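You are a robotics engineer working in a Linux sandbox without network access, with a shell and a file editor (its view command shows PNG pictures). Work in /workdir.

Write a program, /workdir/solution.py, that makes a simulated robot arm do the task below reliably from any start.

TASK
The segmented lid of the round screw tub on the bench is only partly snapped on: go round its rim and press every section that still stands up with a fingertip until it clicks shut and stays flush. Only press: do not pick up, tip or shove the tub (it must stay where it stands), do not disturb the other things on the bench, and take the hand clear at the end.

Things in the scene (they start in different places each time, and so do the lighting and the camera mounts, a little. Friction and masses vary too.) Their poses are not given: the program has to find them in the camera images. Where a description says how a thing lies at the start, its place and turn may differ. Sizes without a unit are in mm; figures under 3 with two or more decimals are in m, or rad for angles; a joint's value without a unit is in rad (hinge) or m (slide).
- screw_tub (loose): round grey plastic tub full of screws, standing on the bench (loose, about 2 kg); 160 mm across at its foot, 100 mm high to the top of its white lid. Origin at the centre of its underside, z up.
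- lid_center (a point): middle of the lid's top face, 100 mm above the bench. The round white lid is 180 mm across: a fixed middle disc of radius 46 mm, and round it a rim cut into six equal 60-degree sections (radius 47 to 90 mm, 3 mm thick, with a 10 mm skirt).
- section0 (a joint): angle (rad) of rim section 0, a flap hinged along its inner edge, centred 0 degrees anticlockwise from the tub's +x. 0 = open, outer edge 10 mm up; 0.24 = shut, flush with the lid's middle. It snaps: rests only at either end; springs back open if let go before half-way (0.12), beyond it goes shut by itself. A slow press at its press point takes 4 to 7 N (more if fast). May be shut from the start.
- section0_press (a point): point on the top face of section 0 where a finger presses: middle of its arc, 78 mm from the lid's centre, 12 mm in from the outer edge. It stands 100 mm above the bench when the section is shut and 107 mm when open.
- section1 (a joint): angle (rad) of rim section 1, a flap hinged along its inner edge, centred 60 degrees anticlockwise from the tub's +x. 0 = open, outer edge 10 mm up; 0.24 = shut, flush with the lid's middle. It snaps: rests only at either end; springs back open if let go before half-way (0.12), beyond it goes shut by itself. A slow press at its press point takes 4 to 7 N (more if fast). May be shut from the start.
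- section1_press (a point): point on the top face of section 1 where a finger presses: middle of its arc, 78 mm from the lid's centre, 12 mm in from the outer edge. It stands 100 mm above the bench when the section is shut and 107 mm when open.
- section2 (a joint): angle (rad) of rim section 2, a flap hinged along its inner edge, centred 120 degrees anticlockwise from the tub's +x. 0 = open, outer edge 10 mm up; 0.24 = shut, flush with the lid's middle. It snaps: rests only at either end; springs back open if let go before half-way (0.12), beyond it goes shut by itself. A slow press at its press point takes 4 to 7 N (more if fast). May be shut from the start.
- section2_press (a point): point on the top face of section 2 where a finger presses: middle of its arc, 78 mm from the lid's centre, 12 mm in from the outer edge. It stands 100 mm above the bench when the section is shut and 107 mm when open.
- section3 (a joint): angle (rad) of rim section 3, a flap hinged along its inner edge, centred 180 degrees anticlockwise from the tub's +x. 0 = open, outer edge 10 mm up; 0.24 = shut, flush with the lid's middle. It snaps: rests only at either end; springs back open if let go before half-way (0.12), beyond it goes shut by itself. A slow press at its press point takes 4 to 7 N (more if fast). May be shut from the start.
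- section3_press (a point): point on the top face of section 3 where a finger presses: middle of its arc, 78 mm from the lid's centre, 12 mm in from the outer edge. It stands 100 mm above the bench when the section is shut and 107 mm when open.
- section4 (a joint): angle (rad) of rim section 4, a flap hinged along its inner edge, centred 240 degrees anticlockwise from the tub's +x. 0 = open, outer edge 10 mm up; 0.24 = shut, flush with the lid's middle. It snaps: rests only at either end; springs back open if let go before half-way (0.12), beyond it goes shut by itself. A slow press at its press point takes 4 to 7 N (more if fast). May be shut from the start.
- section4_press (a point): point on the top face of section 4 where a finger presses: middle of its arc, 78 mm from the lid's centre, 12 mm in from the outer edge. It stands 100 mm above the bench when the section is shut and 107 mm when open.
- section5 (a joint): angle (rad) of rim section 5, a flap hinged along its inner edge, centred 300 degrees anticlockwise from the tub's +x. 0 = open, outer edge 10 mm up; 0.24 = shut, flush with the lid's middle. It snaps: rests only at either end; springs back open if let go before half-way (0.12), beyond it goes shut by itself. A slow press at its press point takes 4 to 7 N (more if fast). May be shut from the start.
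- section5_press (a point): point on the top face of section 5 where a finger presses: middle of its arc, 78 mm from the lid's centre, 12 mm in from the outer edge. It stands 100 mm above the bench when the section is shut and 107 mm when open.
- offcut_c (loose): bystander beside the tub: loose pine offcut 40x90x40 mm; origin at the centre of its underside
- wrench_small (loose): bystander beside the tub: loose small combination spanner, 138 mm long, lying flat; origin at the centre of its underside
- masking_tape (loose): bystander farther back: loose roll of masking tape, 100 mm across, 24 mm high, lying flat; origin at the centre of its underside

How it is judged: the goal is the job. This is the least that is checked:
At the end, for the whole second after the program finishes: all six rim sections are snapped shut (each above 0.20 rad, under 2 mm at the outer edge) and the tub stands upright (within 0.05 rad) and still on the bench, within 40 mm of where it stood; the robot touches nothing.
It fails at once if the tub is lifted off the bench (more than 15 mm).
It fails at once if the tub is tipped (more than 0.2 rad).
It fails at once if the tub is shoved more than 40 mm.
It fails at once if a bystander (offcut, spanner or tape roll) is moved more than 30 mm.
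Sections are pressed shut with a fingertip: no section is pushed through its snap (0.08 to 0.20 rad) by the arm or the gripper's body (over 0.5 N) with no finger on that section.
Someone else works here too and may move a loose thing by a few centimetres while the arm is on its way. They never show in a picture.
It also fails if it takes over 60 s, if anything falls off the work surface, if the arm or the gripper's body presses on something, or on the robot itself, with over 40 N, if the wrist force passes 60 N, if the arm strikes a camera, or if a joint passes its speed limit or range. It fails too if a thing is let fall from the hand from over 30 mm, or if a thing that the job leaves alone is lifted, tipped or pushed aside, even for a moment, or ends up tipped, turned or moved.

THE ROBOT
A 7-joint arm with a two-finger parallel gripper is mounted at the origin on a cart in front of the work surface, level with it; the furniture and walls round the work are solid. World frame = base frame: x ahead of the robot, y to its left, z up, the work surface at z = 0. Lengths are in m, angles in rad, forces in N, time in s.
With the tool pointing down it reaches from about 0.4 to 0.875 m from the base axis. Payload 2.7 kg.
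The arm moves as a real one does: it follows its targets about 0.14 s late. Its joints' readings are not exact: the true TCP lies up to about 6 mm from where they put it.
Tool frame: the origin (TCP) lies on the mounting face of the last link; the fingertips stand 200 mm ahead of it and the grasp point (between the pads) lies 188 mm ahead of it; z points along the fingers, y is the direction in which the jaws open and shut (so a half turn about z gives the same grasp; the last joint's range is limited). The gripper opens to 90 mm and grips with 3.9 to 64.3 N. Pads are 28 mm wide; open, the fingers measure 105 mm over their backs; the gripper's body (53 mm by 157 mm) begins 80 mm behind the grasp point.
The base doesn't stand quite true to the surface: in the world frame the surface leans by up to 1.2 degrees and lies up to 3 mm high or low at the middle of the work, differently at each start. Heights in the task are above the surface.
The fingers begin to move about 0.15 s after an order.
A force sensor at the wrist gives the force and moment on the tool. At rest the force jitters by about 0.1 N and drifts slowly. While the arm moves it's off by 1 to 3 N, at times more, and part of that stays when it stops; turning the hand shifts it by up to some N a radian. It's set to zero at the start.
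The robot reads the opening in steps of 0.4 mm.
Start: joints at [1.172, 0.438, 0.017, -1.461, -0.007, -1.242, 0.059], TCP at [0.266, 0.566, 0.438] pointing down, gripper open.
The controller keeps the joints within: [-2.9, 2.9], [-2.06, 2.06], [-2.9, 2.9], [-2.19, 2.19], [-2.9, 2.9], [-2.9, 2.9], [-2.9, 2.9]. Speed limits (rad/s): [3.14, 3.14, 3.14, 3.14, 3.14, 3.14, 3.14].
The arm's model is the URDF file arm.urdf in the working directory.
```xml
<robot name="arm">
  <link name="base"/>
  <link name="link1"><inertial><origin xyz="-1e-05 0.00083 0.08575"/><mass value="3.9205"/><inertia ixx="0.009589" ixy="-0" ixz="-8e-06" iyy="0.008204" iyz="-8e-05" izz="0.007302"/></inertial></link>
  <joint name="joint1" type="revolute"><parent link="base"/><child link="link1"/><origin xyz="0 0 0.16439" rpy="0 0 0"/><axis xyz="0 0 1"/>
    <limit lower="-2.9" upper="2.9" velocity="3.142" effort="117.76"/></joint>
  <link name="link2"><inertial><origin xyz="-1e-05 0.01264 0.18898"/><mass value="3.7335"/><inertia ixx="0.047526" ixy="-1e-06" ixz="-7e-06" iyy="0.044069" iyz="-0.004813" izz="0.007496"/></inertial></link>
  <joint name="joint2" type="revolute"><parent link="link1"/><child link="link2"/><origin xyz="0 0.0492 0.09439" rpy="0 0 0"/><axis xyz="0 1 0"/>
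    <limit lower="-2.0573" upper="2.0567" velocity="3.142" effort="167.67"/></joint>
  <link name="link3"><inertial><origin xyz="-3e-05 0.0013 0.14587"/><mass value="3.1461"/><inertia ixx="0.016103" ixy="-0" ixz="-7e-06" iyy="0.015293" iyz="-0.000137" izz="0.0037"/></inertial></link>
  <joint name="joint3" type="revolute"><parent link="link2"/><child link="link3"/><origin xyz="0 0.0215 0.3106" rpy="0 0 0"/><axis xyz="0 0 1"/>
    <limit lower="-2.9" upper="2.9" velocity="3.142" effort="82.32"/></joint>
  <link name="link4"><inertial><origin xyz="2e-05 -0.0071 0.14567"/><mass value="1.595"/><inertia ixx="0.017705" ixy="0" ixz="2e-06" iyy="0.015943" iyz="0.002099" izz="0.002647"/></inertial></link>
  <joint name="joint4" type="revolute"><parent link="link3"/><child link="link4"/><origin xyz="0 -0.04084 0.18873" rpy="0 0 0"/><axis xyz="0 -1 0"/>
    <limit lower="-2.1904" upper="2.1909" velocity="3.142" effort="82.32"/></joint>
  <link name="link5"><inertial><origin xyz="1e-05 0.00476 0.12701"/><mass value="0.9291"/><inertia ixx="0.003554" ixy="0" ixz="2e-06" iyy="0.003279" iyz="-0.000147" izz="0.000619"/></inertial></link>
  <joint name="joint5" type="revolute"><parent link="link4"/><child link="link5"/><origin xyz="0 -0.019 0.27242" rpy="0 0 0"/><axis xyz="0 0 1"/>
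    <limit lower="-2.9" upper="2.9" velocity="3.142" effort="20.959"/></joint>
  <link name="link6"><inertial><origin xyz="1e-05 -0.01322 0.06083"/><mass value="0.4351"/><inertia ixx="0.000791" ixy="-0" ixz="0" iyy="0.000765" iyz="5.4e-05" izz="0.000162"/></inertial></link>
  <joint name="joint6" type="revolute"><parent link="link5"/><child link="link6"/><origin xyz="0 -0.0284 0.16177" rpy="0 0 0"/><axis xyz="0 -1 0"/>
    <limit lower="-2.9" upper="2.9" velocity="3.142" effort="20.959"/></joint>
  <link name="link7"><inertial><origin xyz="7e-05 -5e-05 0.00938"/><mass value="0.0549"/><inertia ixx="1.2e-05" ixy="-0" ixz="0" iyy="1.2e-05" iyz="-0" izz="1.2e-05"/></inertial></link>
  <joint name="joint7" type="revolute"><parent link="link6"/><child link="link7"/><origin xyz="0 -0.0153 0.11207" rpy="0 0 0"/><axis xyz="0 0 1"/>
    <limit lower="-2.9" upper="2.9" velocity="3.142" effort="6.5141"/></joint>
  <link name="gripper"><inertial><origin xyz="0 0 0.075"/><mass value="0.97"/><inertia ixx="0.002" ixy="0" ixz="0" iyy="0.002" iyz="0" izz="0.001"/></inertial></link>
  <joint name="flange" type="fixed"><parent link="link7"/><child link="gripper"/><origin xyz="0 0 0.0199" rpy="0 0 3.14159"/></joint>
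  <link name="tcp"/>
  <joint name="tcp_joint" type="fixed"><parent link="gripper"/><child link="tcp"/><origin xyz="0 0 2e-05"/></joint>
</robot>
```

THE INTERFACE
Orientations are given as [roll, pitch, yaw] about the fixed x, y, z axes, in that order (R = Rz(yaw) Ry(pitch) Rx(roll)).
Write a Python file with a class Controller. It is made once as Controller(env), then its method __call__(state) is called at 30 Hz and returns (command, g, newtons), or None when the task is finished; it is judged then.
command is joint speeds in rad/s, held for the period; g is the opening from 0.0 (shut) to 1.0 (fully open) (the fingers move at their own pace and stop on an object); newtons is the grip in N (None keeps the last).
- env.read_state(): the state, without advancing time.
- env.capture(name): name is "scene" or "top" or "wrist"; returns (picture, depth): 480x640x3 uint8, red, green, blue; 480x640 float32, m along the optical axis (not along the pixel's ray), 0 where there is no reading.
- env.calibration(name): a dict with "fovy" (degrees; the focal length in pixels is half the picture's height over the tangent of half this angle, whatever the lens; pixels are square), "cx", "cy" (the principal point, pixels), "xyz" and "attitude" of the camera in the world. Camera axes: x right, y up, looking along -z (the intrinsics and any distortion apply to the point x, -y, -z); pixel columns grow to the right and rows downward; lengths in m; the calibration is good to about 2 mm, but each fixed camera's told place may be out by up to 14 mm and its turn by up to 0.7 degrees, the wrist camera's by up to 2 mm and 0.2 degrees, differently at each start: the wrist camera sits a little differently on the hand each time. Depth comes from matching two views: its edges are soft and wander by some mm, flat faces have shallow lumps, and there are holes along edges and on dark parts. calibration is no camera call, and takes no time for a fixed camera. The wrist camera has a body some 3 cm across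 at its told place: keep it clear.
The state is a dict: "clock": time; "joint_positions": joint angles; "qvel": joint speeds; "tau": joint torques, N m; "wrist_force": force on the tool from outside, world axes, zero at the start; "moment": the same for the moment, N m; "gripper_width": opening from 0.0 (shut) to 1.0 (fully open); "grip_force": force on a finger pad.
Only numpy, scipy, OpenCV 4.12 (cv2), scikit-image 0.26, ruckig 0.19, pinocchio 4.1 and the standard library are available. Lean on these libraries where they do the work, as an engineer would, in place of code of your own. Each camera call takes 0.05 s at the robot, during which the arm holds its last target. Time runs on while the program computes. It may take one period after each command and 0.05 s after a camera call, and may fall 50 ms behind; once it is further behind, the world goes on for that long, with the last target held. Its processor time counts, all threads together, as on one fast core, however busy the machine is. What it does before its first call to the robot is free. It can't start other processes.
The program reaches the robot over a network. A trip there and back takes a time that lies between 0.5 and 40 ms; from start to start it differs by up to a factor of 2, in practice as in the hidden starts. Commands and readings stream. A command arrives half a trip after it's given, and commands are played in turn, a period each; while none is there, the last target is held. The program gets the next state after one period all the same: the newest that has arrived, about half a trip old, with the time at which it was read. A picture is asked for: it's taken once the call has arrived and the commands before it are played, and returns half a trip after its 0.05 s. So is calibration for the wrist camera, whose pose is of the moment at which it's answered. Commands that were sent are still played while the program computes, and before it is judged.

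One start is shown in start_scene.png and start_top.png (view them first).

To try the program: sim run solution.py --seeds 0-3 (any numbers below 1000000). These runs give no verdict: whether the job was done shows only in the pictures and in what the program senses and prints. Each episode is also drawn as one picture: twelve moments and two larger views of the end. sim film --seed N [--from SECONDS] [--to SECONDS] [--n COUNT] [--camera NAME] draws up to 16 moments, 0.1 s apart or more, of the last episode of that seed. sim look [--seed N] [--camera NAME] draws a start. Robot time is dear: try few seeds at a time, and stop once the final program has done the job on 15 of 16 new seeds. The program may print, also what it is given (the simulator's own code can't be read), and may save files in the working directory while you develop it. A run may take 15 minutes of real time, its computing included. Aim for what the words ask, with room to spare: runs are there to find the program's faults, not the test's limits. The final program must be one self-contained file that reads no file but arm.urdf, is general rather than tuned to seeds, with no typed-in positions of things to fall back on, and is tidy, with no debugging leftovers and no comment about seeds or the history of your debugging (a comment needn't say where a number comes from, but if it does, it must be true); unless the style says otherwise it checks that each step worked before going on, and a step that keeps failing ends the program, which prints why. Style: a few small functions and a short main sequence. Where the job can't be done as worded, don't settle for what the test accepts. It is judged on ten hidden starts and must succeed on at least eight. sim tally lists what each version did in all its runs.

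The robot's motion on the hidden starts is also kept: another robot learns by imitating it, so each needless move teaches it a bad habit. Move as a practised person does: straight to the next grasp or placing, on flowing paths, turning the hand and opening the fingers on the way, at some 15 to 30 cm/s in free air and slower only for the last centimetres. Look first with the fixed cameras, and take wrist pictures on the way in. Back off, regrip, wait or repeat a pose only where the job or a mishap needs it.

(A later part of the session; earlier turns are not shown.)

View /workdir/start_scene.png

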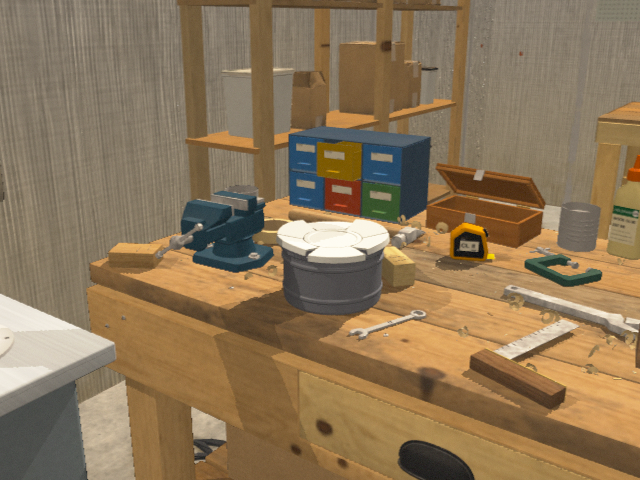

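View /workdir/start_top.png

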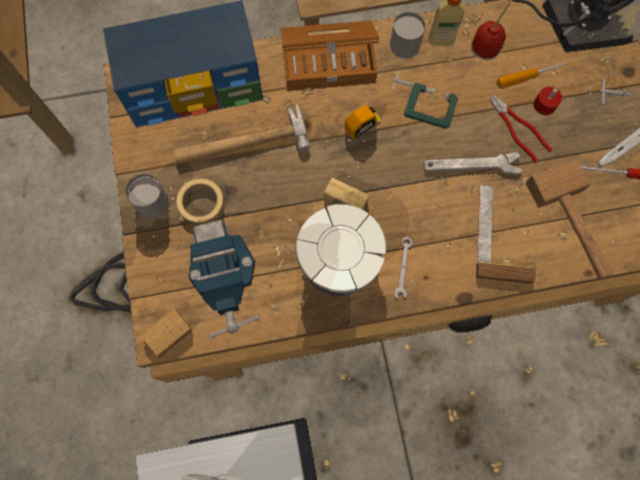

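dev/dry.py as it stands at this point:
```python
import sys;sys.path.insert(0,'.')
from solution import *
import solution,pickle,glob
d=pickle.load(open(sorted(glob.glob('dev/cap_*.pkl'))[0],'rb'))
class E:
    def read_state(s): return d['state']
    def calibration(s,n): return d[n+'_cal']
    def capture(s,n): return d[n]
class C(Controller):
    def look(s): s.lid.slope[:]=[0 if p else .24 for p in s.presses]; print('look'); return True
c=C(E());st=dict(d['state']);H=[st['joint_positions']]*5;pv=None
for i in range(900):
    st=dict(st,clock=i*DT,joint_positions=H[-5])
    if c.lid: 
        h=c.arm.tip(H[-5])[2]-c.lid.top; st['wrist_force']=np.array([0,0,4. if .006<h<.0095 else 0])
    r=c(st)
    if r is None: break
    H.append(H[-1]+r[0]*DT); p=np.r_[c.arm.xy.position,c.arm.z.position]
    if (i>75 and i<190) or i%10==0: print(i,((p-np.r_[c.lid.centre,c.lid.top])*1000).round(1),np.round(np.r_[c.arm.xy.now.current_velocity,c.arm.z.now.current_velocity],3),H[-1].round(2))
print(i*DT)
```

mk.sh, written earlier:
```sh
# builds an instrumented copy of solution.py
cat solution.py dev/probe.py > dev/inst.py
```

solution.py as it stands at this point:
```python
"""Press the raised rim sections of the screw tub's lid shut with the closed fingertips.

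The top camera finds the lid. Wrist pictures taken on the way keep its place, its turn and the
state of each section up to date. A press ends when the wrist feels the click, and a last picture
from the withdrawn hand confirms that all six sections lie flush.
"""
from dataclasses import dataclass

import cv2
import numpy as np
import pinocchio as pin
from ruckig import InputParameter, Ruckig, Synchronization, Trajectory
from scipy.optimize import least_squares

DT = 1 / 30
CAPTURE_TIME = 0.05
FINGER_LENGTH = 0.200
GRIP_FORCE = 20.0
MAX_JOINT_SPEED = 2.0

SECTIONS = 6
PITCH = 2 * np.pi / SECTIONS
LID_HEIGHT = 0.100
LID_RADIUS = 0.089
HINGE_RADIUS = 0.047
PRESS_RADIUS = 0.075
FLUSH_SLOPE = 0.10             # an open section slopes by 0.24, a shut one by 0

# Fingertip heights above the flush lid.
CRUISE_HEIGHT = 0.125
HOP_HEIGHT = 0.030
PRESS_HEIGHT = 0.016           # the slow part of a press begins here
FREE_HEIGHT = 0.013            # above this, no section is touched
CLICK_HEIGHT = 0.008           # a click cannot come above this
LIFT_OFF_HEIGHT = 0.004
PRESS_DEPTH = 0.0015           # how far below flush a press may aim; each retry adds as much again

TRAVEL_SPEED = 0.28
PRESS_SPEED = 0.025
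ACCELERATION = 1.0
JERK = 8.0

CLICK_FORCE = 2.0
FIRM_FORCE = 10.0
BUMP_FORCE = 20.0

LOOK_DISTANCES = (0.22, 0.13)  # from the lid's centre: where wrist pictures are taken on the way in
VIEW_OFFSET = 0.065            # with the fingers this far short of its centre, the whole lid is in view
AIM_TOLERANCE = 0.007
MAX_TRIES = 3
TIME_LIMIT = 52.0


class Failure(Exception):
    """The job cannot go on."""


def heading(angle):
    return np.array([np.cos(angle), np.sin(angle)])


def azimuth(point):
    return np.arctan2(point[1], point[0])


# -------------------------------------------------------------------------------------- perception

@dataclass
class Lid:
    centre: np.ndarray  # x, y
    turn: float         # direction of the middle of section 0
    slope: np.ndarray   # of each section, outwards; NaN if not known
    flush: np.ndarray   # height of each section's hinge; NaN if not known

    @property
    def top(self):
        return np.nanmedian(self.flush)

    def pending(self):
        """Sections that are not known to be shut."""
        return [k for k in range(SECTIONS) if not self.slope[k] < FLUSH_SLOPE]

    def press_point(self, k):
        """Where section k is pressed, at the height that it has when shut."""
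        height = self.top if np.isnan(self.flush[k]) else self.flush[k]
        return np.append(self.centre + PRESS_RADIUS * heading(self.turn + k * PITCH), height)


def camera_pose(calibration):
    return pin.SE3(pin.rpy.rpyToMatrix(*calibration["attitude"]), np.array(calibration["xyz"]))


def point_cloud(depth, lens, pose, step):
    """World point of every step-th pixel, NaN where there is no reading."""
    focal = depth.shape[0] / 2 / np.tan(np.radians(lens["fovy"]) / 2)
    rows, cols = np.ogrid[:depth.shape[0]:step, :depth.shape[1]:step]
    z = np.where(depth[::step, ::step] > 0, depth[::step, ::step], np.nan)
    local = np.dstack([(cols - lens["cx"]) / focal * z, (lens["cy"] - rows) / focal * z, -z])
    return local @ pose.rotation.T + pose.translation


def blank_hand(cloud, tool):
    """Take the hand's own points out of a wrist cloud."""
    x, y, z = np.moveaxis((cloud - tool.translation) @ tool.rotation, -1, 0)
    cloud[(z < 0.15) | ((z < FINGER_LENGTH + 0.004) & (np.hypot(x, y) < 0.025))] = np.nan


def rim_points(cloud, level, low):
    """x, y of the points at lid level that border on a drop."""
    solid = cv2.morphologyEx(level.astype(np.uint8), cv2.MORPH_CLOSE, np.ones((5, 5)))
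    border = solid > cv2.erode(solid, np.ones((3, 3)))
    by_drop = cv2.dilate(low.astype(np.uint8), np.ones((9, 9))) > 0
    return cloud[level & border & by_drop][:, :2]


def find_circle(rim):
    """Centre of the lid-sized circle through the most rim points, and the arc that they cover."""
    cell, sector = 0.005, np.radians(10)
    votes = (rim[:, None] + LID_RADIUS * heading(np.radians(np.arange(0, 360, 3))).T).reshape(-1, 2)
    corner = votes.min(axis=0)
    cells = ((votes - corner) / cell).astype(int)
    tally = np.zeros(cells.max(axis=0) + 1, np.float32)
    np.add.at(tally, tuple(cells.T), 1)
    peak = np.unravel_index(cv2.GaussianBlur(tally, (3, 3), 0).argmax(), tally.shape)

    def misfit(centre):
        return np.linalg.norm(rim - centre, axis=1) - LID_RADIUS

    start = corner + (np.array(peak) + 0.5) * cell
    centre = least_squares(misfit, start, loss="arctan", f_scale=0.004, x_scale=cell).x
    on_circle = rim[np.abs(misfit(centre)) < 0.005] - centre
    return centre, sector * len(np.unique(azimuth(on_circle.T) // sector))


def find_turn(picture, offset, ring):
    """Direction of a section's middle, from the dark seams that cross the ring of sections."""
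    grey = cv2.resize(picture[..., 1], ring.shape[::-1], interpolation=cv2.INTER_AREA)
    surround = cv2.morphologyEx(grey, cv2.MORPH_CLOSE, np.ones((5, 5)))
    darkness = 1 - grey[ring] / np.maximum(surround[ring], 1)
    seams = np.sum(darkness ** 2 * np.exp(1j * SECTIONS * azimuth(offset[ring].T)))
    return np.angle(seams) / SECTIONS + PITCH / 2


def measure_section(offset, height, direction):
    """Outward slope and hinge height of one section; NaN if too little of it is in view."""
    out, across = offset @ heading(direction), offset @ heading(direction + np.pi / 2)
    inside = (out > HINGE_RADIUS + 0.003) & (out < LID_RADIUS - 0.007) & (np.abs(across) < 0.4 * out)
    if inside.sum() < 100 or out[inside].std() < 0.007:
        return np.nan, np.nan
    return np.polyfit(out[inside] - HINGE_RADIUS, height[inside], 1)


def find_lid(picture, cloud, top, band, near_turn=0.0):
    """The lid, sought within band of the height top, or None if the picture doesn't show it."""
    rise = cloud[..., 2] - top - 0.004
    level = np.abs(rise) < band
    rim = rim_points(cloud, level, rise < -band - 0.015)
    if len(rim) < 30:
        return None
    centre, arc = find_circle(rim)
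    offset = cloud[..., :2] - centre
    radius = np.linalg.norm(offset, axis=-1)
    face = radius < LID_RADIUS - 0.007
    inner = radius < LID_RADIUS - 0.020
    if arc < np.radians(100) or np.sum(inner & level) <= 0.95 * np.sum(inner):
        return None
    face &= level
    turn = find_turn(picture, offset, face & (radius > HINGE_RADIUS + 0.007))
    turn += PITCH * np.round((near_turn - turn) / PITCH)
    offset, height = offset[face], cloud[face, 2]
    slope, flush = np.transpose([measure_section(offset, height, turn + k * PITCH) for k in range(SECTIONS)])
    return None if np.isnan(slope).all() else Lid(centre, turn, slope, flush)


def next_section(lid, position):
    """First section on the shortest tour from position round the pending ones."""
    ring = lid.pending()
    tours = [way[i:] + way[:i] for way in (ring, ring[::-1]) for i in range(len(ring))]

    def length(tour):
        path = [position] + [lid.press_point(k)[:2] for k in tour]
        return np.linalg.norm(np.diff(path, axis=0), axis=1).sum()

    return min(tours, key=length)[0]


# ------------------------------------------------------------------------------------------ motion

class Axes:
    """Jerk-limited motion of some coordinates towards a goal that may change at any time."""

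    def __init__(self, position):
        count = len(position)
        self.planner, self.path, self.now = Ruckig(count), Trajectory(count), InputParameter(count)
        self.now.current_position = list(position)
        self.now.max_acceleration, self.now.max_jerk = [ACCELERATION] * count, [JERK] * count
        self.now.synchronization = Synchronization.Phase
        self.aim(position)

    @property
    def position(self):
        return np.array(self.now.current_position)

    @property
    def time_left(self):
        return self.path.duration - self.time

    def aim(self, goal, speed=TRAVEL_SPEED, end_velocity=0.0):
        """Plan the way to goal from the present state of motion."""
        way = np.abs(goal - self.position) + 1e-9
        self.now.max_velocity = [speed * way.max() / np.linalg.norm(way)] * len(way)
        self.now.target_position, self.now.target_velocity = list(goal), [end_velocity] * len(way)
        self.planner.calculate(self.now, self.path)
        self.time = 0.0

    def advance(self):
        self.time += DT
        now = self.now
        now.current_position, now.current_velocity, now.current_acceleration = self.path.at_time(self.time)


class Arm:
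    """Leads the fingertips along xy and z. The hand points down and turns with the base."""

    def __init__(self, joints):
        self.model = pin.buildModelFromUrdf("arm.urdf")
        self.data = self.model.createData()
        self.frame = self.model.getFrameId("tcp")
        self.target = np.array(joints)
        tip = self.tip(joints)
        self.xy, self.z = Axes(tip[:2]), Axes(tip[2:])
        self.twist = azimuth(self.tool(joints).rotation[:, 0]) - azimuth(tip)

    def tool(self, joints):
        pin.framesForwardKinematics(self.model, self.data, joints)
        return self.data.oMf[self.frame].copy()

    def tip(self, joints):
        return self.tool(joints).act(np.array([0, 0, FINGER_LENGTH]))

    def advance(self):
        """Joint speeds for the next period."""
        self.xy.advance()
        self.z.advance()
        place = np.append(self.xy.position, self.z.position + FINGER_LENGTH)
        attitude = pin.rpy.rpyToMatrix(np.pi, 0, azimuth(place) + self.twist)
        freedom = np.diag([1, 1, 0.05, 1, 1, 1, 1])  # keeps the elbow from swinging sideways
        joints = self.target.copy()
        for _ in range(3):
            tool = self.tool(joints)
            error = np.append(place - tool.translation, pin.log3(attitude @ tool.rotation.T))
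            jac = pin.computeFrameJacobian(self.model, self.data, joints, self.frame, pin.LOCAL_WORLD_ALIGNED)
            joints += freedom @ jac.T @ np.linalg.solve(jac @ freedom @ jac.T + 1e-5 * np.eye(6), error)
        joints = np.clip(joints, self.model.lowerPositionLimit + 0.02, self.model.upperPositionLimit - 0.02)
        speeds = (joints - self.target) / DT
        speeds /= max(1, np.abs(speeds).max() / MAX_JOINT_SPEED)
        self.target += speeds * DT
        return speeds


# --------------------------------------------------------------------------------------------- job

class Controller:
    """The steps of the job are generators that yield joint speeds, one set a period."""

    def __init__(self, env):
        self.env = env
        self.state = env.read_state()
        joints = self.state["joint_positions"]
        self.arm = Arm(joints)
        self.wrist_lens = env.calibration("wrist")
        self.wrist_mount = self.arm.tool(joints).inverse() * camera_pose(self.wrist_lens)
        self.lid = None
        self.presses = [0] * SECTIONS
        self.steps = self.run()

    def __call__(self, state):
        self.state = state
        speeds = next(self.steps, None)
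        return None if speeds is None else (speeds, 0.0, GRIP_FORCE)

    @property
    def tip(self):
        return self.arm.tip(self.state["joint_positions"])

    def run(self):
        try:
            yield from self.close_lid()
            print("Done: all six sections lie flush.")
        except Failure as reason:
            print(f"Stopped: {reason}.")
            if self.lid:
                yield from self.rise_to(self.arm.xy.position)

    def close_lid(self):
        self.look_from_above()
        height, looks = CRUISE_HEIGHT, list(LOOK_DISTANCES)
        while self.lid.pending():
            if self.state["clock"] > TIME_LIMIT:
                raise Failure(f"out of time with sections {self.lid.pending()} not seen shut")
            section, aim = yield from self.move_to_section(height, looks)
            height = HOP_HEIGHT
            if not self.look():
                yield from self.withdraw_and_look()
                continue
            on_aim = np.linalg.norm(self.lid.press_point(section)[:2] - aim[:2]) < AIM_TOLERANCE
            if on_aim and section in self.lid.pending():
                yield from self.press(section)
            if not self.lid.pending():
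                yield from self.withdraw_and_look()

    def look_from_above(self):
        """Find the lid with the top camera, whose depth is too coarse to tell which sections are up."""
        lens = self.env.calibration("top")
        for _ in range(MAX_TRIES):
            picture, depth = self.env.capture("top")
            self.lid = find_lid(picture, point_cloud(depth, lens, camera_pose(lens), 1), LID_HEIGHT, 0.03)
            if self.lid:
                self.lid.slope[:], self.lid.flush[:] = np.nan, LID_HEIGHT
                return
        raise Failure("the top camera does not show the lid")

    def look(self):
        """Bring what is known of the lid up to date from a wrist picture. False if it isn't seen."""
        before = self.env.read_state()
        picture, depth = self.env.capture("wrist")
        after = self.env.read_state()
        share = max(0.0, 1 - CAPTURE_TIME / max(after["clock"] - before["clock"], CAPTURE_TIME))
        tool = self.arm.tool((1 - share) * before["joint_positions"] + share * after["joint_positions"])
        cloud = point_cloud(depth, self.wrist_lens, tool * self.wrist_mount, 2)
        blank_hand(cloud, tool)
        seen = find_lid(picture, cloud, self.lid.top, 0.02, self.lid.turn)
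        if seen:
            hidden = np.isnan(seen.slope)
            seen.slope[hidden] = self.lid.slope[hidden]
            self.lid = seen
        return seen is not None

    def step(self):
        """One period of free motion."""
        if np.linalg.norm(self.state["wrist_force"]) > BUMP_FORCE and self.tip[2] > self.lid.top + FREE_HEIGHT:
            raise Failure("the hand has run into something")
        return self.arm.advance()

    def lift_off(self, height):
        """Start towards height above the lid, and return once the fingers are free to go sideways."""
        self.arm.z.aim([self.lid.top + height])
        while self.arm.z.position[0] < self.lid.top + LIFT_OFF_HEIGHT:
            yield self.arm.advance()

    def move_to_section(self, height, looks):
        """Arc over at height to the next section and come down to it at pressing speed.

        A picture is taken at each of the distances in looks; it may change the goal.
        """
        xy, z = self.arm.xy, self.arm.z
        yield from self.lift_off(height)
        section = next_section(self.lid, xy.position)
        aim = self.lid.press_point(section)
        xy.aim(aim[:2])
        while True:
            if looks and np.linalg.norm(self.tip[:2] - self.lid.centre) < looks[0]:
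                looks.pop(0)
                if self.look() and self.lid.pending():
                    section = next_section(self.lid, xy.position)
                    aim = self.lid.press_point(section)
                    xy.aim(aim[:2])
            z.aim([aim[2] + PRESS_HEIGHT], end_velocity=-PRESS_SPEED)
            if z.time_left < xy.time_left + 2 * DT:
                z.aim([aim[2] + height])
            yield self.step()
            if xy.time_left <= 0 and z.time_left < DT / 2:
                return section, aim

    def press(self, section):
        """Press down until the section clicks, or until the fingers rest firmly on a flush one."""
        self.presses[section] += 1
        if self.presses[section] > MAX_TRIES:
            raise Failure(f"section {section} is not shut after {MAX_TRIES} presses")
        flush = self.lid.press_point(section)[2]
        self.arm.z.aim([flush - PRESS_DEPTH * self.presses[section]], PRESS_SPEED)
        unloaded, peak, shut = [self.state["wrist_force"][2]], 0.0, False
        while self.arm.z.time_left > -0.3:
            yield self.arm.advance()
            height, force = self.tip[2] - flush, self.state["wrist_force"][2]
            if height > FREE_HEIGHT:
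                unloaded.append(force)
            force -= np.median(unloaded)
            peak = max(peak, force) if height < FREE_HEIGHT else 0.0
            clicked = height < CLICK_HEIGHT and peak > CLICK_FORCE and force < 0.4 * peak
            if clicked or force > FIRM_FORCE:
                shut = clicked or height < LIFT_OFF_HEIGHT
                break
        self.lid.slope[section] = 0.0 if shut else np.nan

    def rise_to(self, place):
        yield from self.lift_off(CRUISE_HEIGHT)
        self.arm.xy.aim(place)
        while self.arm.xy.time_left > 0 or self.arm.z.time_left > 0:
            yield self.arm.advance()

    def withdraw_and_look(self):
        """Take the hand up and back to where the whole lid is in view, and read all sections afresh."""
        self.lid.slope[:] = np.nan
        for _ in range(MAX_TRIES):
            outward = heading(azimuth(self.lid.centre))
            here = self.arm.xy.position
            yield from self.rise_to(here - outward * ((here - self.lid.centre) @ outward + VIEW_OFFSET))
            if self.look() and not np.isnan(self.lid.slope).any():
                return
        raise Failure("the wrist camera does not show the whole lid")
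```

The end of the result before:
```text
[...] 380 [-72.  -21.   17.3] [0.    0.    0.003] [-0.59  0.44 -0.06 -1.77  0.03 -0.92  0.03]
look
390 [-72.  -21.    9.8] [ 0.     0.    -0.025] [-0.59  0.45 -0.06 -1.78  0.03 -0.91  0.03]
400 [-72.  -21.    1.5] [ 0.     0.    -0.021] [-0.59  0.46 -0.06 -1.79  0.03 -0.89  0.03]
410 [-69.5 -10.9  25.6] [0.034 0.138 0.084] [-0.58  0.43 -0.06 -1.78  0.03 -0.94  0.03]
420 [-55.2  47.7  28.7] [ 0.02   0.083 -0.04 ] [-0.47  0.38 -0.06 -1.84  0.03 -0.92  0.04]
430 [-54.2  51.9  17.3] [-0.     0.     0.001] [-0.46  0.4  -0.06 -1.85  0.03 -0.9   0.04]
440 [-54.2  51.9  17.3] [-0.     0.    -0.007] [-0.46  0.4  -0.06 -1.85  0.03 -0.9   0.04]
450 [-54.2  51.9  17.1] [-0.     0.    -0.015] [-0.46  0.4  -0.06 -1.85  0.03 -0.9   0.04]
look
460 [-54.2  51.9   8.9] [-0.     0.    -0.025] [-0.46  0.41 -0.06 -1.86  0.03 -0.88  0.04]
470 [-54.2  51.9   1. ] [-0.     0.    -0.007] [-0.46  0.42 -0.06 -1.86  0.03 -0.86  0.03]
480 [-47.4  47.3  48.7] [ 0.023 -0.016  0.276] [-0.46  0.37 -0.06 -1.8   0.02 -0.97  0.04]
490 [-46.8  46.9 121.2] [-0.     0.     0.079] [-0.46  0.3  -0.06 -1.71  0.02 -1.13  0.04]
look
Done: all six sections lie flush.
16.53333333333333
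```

```bash
cd /workdir; cat > dev/ed.py <<'E'
import re
s=open('solution.py').read()
def sub(a,b,new):
    global s
    i=s.index(a); j=s.index(b,i); s=s[:i]+new+s[j:]
sub('    def close_lid','    def look_from_above','''    def close_lid(self):
        self.look_from_above()
        yield from self.approach()
        height = CRUISE_HEIGHT
        while self.lid.pending():
            if self.state["clock"] > TIME_LIMIT:
                raise Failure(f"out of time with sections {self.lid.pending()} not seen shut")
            section = next_section(self.lid, self.arm.xy.position)
            yield from self.arc_to(self.lid.press_point(section), height)
            height = HOP_HEIGHT
            seen = self.look()
            if seen and self.is_over_pending(section):
                yield from self.press(section)
            if not seen or not self.lid.pending():
                yield from self.withdraw_and_look()

''')
sub('    def move_to_section','    def press(','''    def approach(self):
        """Head for the lid until a wrist picture taken on the way shows a raised section."""
        self.arm.xy.aim(self.lid.centre)
        self.arm.z.aim([self.lid.top + CRUISE_HEIGHT])
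        for distance in LOOK_DISTANCES:
            while np.linalg.norm(self.tip[:2] - self.lid.centre) > distance and self.arm.xy.time_left > 0:
                yield self.step()
            if self.look() and self.lid.raised():
                return
        yield from self.withdraw_and_look()

    def arc_to(self, point, height):
        """Cross over at height, and come down to just above point at pressing speed."""
        xy, z = self.arm.xy, self.arm.z
        yield from self.lift_off(height)
        xy.aim(point[:2])
        while True:
            z.aim([point[2] + PRESS_HEIGHT], end_velocity=-PRESS_SPEED)
            if z.time_left > xy.time_left + DT:
                break
            z.aim([self.lid.top + height])
            yield self.step()
        while z.time_left > DT / 2:
            yield self.step()

    def is_over_pending(self, section):
        miss = np.linalg.norm(self.lid.press_point(section)[:2] - self.arm.xy.position)
        return miss < AIM_TOLERANCE and section in self.lid.pending()

''')
s=s.replace('''    def pending(self):''','''    def raised(self):
        return [k for k in range(SECTIONS) if self.slope[k] >= FLUSH_SLOPE]

    def pending(self):''')
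s=s.replace('''    """First section on the shortest tour from position round the pending ones."""
    ring = lid.pending()
    tours = [way[i:] + way[:i] for way in (ring, ring[::-1]) for i in range(len(ring))]
''','''    """First section on the shortest tour from position round the pending ones."""
    ring = lid.pending()
    tours = [way[i:] + way[:i] for way in (ring, ring[::-1]) for i in range(len(ring))]
''')
s=s.replace("LOOK_DISTANCES = (0.22, 0.13)  # from the lid's centre: where wrist pictures are taken on the way in","LOOK_DISTANCES = (0.20, 0.14, 0.08)  # from the lid's centre, for wrist pictures on the way in")
open('solution.py','w').write(s)
E
python dev/ed.py; python dev/dry.py | sed -n 20,100p;python dev/dry.py | tail -2;  sh dev/mk.sh; sim run dev/inst.py --seeds 0-2
```

```text
87 [-41.3 160.1 125. ] [ 0.07  -0.271  0.   ] [-0.26  0.21 -0.05 -1.82  0.01 -1.12  0.06]
88 [-39.  151.1 125. ] [ 0.07  -0.271  0.   ] [-0.27  0.22 -0.05 -1.8   0.01 -1.12  0.05]
look
89 [-36.6 142.1 125. ] [ 0.074 -0.267 -0.004] [-0.29  0.23 -0.05 -1.79  0.01 -1.12  0.05]
90 [-33.9 133.4 124.6] [ 0.088 -0.253 -0.018] [-0.3   0.24 -0.05 -1.78  0.01 -1.12  0.05]
91 [-30.7 125.3 123.7] [ 0.11  -0.231 -0.04 ] [-0.31  0.25 -0.06 -1.76  0.02 -1.12  0.05]
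92 [-26.5 118.1 121.8] [ 0.139 -0.204 -0.071] [-0.32  0.27 -0.06 -1.75  0.02 -1.12  0.05]
93 [-21.5 111.6 118.9] [ 0.162 -0.184 -0.104] [-0.33  0.28 -0.06 -1.74  0.02 -1.12  0.05]
94 [-15.8 105.7 114.9] [ 0.175 -0.174 -0.137] [-0.34  0.3  -0.06 -1.72  0.02 -1.12  0.04]
95 [ -9.9 100.  109.8] [ 0.18  -0.171 -0.171] [-0.35  0.32 -0.06 -1.71  0.02 -1.11  0.04]
96 [ -3.9  94.3 103.5] [ 0.176 -0.169 -0.204] [-0.35  0.34 -0.06 -1.7   0.02 -1.1   0.04]
97 [ 1.7 88.8 96.2] [ 0.163 -0.159 -0.234] [-0.36  0.36 -0.06 -1.69  0.02 -1.09  0.04]
98 [ 6.8 83.8 88. ] [ 0.141 -0.139 -0.256] [-0.36  0.38 -0.06 -1.68  0.02 -1.08  0.04]
99 [11.1 79.6 79.2] [ 0.111 -0.111 -0.268] [-0.37  0.4  -0.05 -1.67  0.02 -1.07  0.04]
100 [14.2 76.5 70.2] [ 0.077 -0.077 -0.272] [-0.37  0.42 -0.05 -1.67  0.03 -1.05  0.04]
101 [16.2 74.5 61.2] [ 0.045 -0.045 -0.266] [-0.37  0.43 -0.05 -1.68  0.03 -1.04  0.03]
102 [17.3 73.4 52.6] [ 0.021 -0.021 -0.252] [-0.37  0.44 -0.05 -1.68  0.03 -1.02  0.03]
103 [17.7 72.9 44.5] [ 0.006 -0.006 -0.229] [-0.37  0.45 -0.05 -1.69  0.03 -1.    0.03]
104 [17.8 72.9 37.4] [ 0.    -0.    -0.197] [-0.37  0.46 -0.05 -1.7   0.03 -0.99  0.03]
105 [17.8 72.9 31.4] [ 0.     0.    -0.164] [-0.38  0.47 -0.05 -1.7   0.03 -0.98  0.03]
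106 [17.8 72.9 26.5] [ 0.     0.    -0.131] [-0.38  0.47 -0.05 -1.71  0.03 -0.97  0.03]
107 [17.8 72.9 22.7] [ 0.     0.    -0.097] [-0.38  0.48 -0.05 -1.71  0.03 -0.96  0.03]
108 [17.8 72.9 19.9] [ 0.     0.    -0.066] [-0.38  0.48 -0.05 -1.71  0.03 -0.95  0.03]
109 [17.8 72.9 18.1] [ 0.     0.    -0.044] [-0.38  0.48 -0.05 -1.71  0.03 -0.95  0.03]
110 [17.8 72.9 16.9] [ 0.    0.   -0.03] [-0.38  0.48 -0.05 -1.71  0.03 -0.95  0.03]
111 [17.8 72.9 16. ] [ 0.     0.    -0.025] [-0.38  0.48 -0.05 -1.71  0.03 -0.94  0.03]
look
112 [17.8 72.9 15.2] [ 0.     0.    -0.025] [-0.38  0.48 -0.05 -1.72  0.03 -0.94  0.03]
113 [17.8 72.9 14.4] [ 0.     0.    -0.025] [-0.38  0.49 -0.05 -1.72  0.03 -0.94  0.03]
114 [17.8 72.9 13.5] [ 0.     0.    -0.025] [-0.38  0.49 -0.05 -1.72  0.03 -0.94  0.03]
115 [17.8 72.9 12.7] [ 0.     0.    -0.025] [-0.38  0.49 -0.05 -1.72  0.03 -0.94  0.03]
116 [17.8 72.9 11.9] [ 0.     0.    -0.025] [-0.38  0.49 -0.05 -1.72  0.03 -0.94  0.03]
117 [17.8 72.9 11. ] [ 0.     0.    -0.025] [-0.38  0.49 -0.05 -1.72  0.03 -0.93  0.03]
118 [17.8 72.9 10.2] [ 0.     0.    -0.025] [-0.38  0.49 -0.05 -1.72  0.03 -0.93  0.03]
119 [17.8 72.9  9.4] [ 0.     0.    -0.025] [-0.38  0.49 -0.05 -1.72  0.03 -0.93  0.03]
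120 [17.8 72.9  8.5] [ 0.     0.    -0.025] [-0.38  0.49 -0.05 -1.72  0.03 -0.93  0.03]
121 [17.8 72.9  7.7] [ 0.     0.    -0.025] [-0.38  0.49 -0.05 -1.72  0.03 -0.93  0.03]
122 [17.8 72.9  6.9] [ 0.     0.    -0.025] [-0.38  0.49 -0.05 -1.72  0.03 -0.93  0.03]
123 [17.8 72.9  6. ] [ 0.     0.    -0.025] [-0.38  0.5  -0.05 -1.72  0.03 -0.92  0.03]
124 [17.8 72.9  5.2] [ 0.     0.    -0.025] [-0.38  0.5  -0.05 -1.72  0.03 -0.92  0.03]
125 [17.8 72.9  4.4] [ 0.     0.    -0.025] [-0.38  0.5  -0.05 -1.72  0.03 -0.92  0.03]
126 [17.8 72.9  3.5] [ 0.     0.    -0.025] [-0.38  0.5  -0.05 -1.73  0.03 -0.92  0.03]
127 [17.8 72.9  2.7] [ 0.     0.    -0.025] [-0.38  0.5  -0.05 -1.73  0.03 -0.92  0.03]
128 [17.8 72.9  1.9] [ 0.     0.    -0.025] [-0.38  0.5  -0.05 -1.73  0.03 -0.92  0.03]
129 [17.8 72.9  1.1] [ 0.     0.    -0.021] [-0.38  0.5  -0.05 -1.73  0.03 -0.91  0.03]
130 [17.8 72.9  0.6] [ 0.     0.    -0.007] [-0.38  0.5  -0.05 -1.73  0.03 -0.91  0.03]
131 [17.8 72.9  0.7] [0.    0.    0.015] [-0.38  0.5  -0.05 -1.73  0.03 -0.91  0.03]
132 [17.8 72.9  1.7] [0.    0.    0.046] [-0.38  0.5  -0.05 -1.73  0.03 -0.92  0.03]
133 [17.8 72.9  3.8] [0.    0.    0.078] [-0.38  0.5  -0.05 -1.73  0.03 -0.92  0.03]
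134 [17.8 72.9  6.8] [0.    0.    0.101] [-0.38  0.49 -0.05 -1.72  0.03 -0.93  0.03]
135 [17.8 72.8 10.4] [-0.004 -0.001  0.116] [-0.38  0.49 -0.05 -1.72  0.03 -0.93  0.03]
136 [17.4 72.7 14.4] [-0.018 -0.005  0.122] [-0.38  0.48 -0.05 -1.72  0.03 -0.94  0.03]
137 [16.5 72.5 18.4] [-0.04  -0.012  0.118] [-0.38  0.48 -0.05 -1.72  0.03 -0.95  0.03]
138 [14.7 71.9 22.2] [-0.071 -0.021  0.106] [-0.38  0.47 -0.05 -1.72  0.03 -0.95  0.03]
139 [11.7 71.1 25.4] [-0.104 -0.03   0.086] [-0.38  0.46 -0.06 -1.72  0.03 -0.96  0.03]
140 [ 7.7 69.9 27.8] [-0.137 -0.04   0.056] [-0.39  0.46 -0.06 -1.72  0.03 -0.96  0.03]
141 [ 2.6 68.4 29.2] [-0.169 -0.049  0.029] [-0.39  0.45 -0.06 -1.73  0.03 -0.96  0.03]
142 [-3.5 66.6 29.8] [-0.193 -0.056  0.011] [-0.4   0.44 -0.06 -1.74  0.03 -0.96  0.03]
143 [-10.2  64.7  30. ] [-0.207 -0.06   0.001] [-0.41  0.43 -0.06 -1.76  0.03 -0.95  0.03]
144 [-17.2  62.6  30. ] [-0.213 -0.062  0.   ] [-0.41  0.42 -0.06 -1.77  0.03 -0.95  0.03]
145 [-24.3  60.6  30. ] [-0.21  -0.061  0.   ] [-0.42  0.42 -0.06 -1.78  0.03 -0.94  0.03]
146 [-31.1  58.6  30. ] [-0.198 -0.058  0.   ] [-0.43  0.41 -0.06 -1.8   0.03 -0.94  0.04]
147 [-37.3  56.8  30. ] [-0.177 -0.052 -0.004] [-0.44  0.4  -0.06 -1.81  0.03 -0.93  0.04]
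148 [-42.7  55.2  29.6] [-0.147 -0.043 -0.018] [-0.45  0.39 -0.06 -1.82  0.03 -0.93  0.04]
149 [-47.1  53.9  28.7] [-0.114 -0.033 -0.04 ] [-0.45  0.39 -0.06 -1.83  0.03 -0.93  0.04]
150 [-50.3  53.   27. ] [-0.08  -0.023 -0.059] [-0.45  0.39 -0.06 -1.83  0.03 -0.92  0.04]
151 [-52.4  52.4  24.8] [-0.048 -0.014 -0.069] [-0.46  0.39 -0.06 -1.84  0.03 -0.91  0.04]
152 [-53.6  52.   22.5] [-0.023 -0.007 -0.071] [-0.46  0.39 -0.06 -1.84  0.03 -0.91  0.04]
153 [-54.1  51.9  20.2] [-0.007 -0.002 -0.063] [-0.46  0.39 -0.06 -1.85  0.03 -0.9   0.04]
154 [-54.2  51.9  18.4] [-0.    -0.    -0.047] [-0.46  0.4  -0.06 -1.85  0.03 -0.9   0.04]
155 [-54.2  51.9  17.1] [ 0.     0.    -0.032] [-0.46  0.4  -0.06 -1.85  0.03 -0.9   0.04]
156 [-54.2  51.9  16.2] [ 0.     0.    -0.025] [-0.46  0.4  -0.06 -1.85  0.03 -0.89  0.04]
look
157 [-54.2  51.9  15.3] [ 0.     0.    -0.025] [-0.46  0.4  -0.06 -1.85  0.03 -0.89  0.04]
158 [-54.2  51.9  14.5] [ 0.     0.    -0.025] [-0.46  0.4  -0.06 -1.85  0.03 -0.89  0.04]
159 [-54.2  51.9  13.7] [ 0.     0.    -0.025] [-0.46  0.4  -0.06 -1.85  0.03 -0.89  0.04]
160 [-54.2  51.9  12.8] [ 0.     0.    -0.025] [-0.46  0.4  -0.06 -1.85  0.03 -0.89  0.03]
161 [-54.2  51.9  12. ] [ 0.     0.    -0.025] [-0.46  0.4  -0.06 -1.85  0.03 -0.88  0.03]
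162 [-54.2  51.9  11.2] [ 0.     0.    -0.025] [-0.46  0.41 -0.06 -1.85  0.03 -0.88  0.03]
163 [-54.2  51.9  10.3] [ 0.     0.    -0.025] [-0.46  0.41 -0.06 -1.86  0.03 -0.88  0.03]
164 [-54.2  51.9   9.5] [ 0.     0.    -0.025] [-0.46  0.41 -0.06 -1.86  0.03 -0.88  0.03]
Done: all six sections lie flush.
12.7
seed 0: ran (11.96 s)
  peaks (forces smoothed over 0.04 s; joint_speed as a share of its limit): {'wrist_N': 4.21, 'joint_speed': 0.22}
  printed:
    top [ 502.749 -340.659] -0.52
    3.06 look 1 d196 h121 [ 493.8 -343.9] -0.53 [ 0.24  0.01  0.26  0.25 -0.01  0.24] 106.2 seen 6
    3.86 look 1 d75 h34 [ 493.6 -342.2] -0.51 [ 0.24 -0.    0.29  0.26 -0.01  0.24] 105.8 seen 6
       press 2 shut 0.0 end h 6.2 cmd 1.3 xyerr 2.6 [ 0.1  0.4  0.5  0.  -0.  -0.5 -0.1  1.5  5.   3.6  3.4  1.9]
    5.45 look 1 d73 h25 [ 493.5 -342.4] -0.50 [ 0.24  0.01  0.01  0.26 -0.01  0.24] 105.4 seen 5
       press 3 shut 0.0 end h 6.2 cmd 1.5 xyerr 0.4 [ 0.5  0.5  0.2 -0.1  0.7  0.4  0.4  3.   4.5  3.8  2.7  1.8]
    7.18 look 1 d73 h27 [ 492.9 -342.8] -0.49 [ 0.25  0.    0.01  0.   -0.01  0.27] 105.5 seen 3
       press 5 shut 0.0 end h 3.6 cmd -1.5 xyerr 1.9 [-0.3 -0.1 -0.1 -0.   0.   1.1  4.3  3.6  3.7  2.9  1.9  0.1]
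    8.84 look 1 d74 h25 [ 493.2 -342.7] -0.52 [ 0.24 -0.01  0.01  0.   -0.01 -0.03] 106.1 seen 3
       press 0 shut 0.0 end h 5.4 cmd -0.3 xyerr 3.7 [ 0.2  0.  -0.1  0.1 -0.3 -0.3  1.9  4.5  3.7  3.4  2.7  1.6]
    10.60 look 1 d58 h126 [ 492.9 -342.1] -0.49 [-0.    0.    0.01  0.01 -0.02 -0.02] 106.1 seen 6
    Done: all six sections lie flush.
    /workdir/dev/run_1799220661714.pkl
seed 1: ran (14.19 s)
  peaks (forces smoothed over 0.04 s; joint_speed as a share of its limit): {'wrist_N': 6.66, 'joint_speed': 0.23}
  printed:
    top [ 475.445 -239.859] 0.47
    2.66 look 1 d219 h124 [ 484.1 -257. ] 0.46 [0.23 0.24 0.25 0.27  nan 0.23] 102.2 seen 5
    3.48 look 1 d77 h29 [ 484.5 -257.2] 0.46 [0.23 0.27 0.25 0.27 0.25 0.24] 102.1 seen 5
       press 1 shut 0.0 end h 6.6 cmd 2.0 xyerr 0.6 [-0.2 -0.2  0.1 -0.3 -0.4 -0.2 -0.2  4.3  3.2  3.   2.2  0.9]
    5.00 look 1 d73 h24 [ 484.2 -257.8] 0.47 [ 0.23 -0.01  0.27  0.26  0.25  0.24] 102.4 seen 5
       press 2 shut 0.0 end h 7.9 cmd 3.3 xyerr 0.7 [ 0.7  0.1 -0.7 -0.2  0.3  0.2 -0.6 -0.5  5.1  3.4  3.6  2.1]
    6.45 look 1 d73 h26 [ 484.  -258.4] 0.48 [ 0.24 -0.01  0.03  0.26  0.26  0.24] 102.1 seen 6
       press 3 shut 0.0 end h 5.5 cmd 0.6 xyerr 1.1 [ 0.5 -0.2 -0.4 -0.6  0.2 -0.3  3.7  4.6  3.5  2.6  2.2  0.8]
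    8.01 look 1 d75 h25 [ 483.9 -258.7] 0.50 [ 0.24 -0.01  0.03  0.    0.27  0.25] 101.7 seen 3
       press 4 shut 0.0 end h 7.4 cmd 1.2 xyerr 2.7 [ 0.6  0.  -0.1  0.4  0.2 -0.2  0.3  4.8  3.9  3.5  2.6  1.3]
    9.56 look 1 d74 h24 [ 484.2 -257.8] 0.50 [ 0.24 -0.01  0.03  0.    0.01  0.22] 102.5 seen 3
       press 5 shut 0.0 end h 4.7 cmd -0.7 xyerr 2.3 [ 0.1 -0.1  0.  -0.1 -0.1  1.3  4.4  3.7  4.1  3.4  2.6  1.2]
    11.18 look 1 d75 h25 [ 484.  -257.9] 0.45 [ 0.22 -0.01  0.03  0.   -0.01 -0.01] 102.2 seen 3
       press 0 shut 0.0 end h 4.5 cmd -0.0 xyerr 2.7 [-0.2  0.1 -0.1 -0.1  0.   2.1  3.2  3.   2.8  1.8  1.5  0.7]
    12.83 look 1 d86 h123 [ 483.4 -258. ] 0.46 [-0.02 -0.01  0.    0.01 -0.   -0.02] 102.3 seen 6
    Done: all six sections lie flush.
    /workdir/dev/run_1799220670279.pkl
seed 2: ran (11.62 s)
  peaks (forces smoothed over 0.04 s; joint_speed as a share of its limit): {'wrist_N': 11.7, 'joint_speed': 0.2}
  printed:
    top [ 567.948 -287.505] 0.15
    2.96 look 1 d192 h127 [ 552.9 -293.3] 0.14 [ 0.    0.27  0.25 -0.01  0.24  0.25] 101.0 seen 6
    3.78 look 1 d75 h32 [ 553.  -293.3] 0.15 [ 0.    0.26  0.27 -0.01  0.24  0.24] 100.8 seen 6
       press 2 shut 0.0 end h 7.8 cmd 3.0 xyerr 1.3 [-0.2 -0.3 -0.3  0.1  0.1  0.2  0.6  5.2  3.9  3.5  2.3  1. ]
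    5.28 look 1 d68 h26 [ 552.7 -293.1] 0.14 [ 0.01  0.27  0.   -0.02  0.24  0.25] 101.0 seen 5
       press 1 shut 0.0 end h 7.1 cmd 0.6 xyerr 3.3 [ 0.3  0.4  0.2 -0.5  0.1  0.2  0.6  2.8  5.4  4.3  3.4  1.2]
    7.03 look 1 d72 h28 [ 552.7 -293.7] 0.15 [-0.    0.    0.   -0.02  0.25  0.25] 100.3 seen 3
       press 5 shut 0.0 end h 6.7 cmd 0.6 xyerr 2.4 [ 0.2 -0.1  0.3  0.1 -0.1  0.6  4.8  3.9  3.6  2.9  1.7  0.1]
    8.67 look 1 d73 h23 [ 552.8 -293.6] 0.18 [-0.    0.01  0.   -0.02  0.25 -0.  ] 100.4 seen 4
       press 4 shut 0.0 end h 5.7 cmd 0.2 xyerr 1.8 [ 0.6  0.2  0.6  0.   0.1 -0.5  2.3  3.3  2.9  2.7  1.4  0.9]
    10.26 look 1 d93 h120 [ 552.6 -293.2] 0.15 [-0.    0.    0.01 -0.01 -0.01 -0.  ] 99.8 seen 6
    Done: all six sections lie flush.
    /workdir/dev/run_1799220665258.pkl
seed 0 drawn, picture: /workdir/pics/film_9_0.png
seed 1 drawn, picture: /workdir/pics/film_9_1.png
seed 2 drawn, picture: /workdir/pics/film_9_2.png
3 run
```

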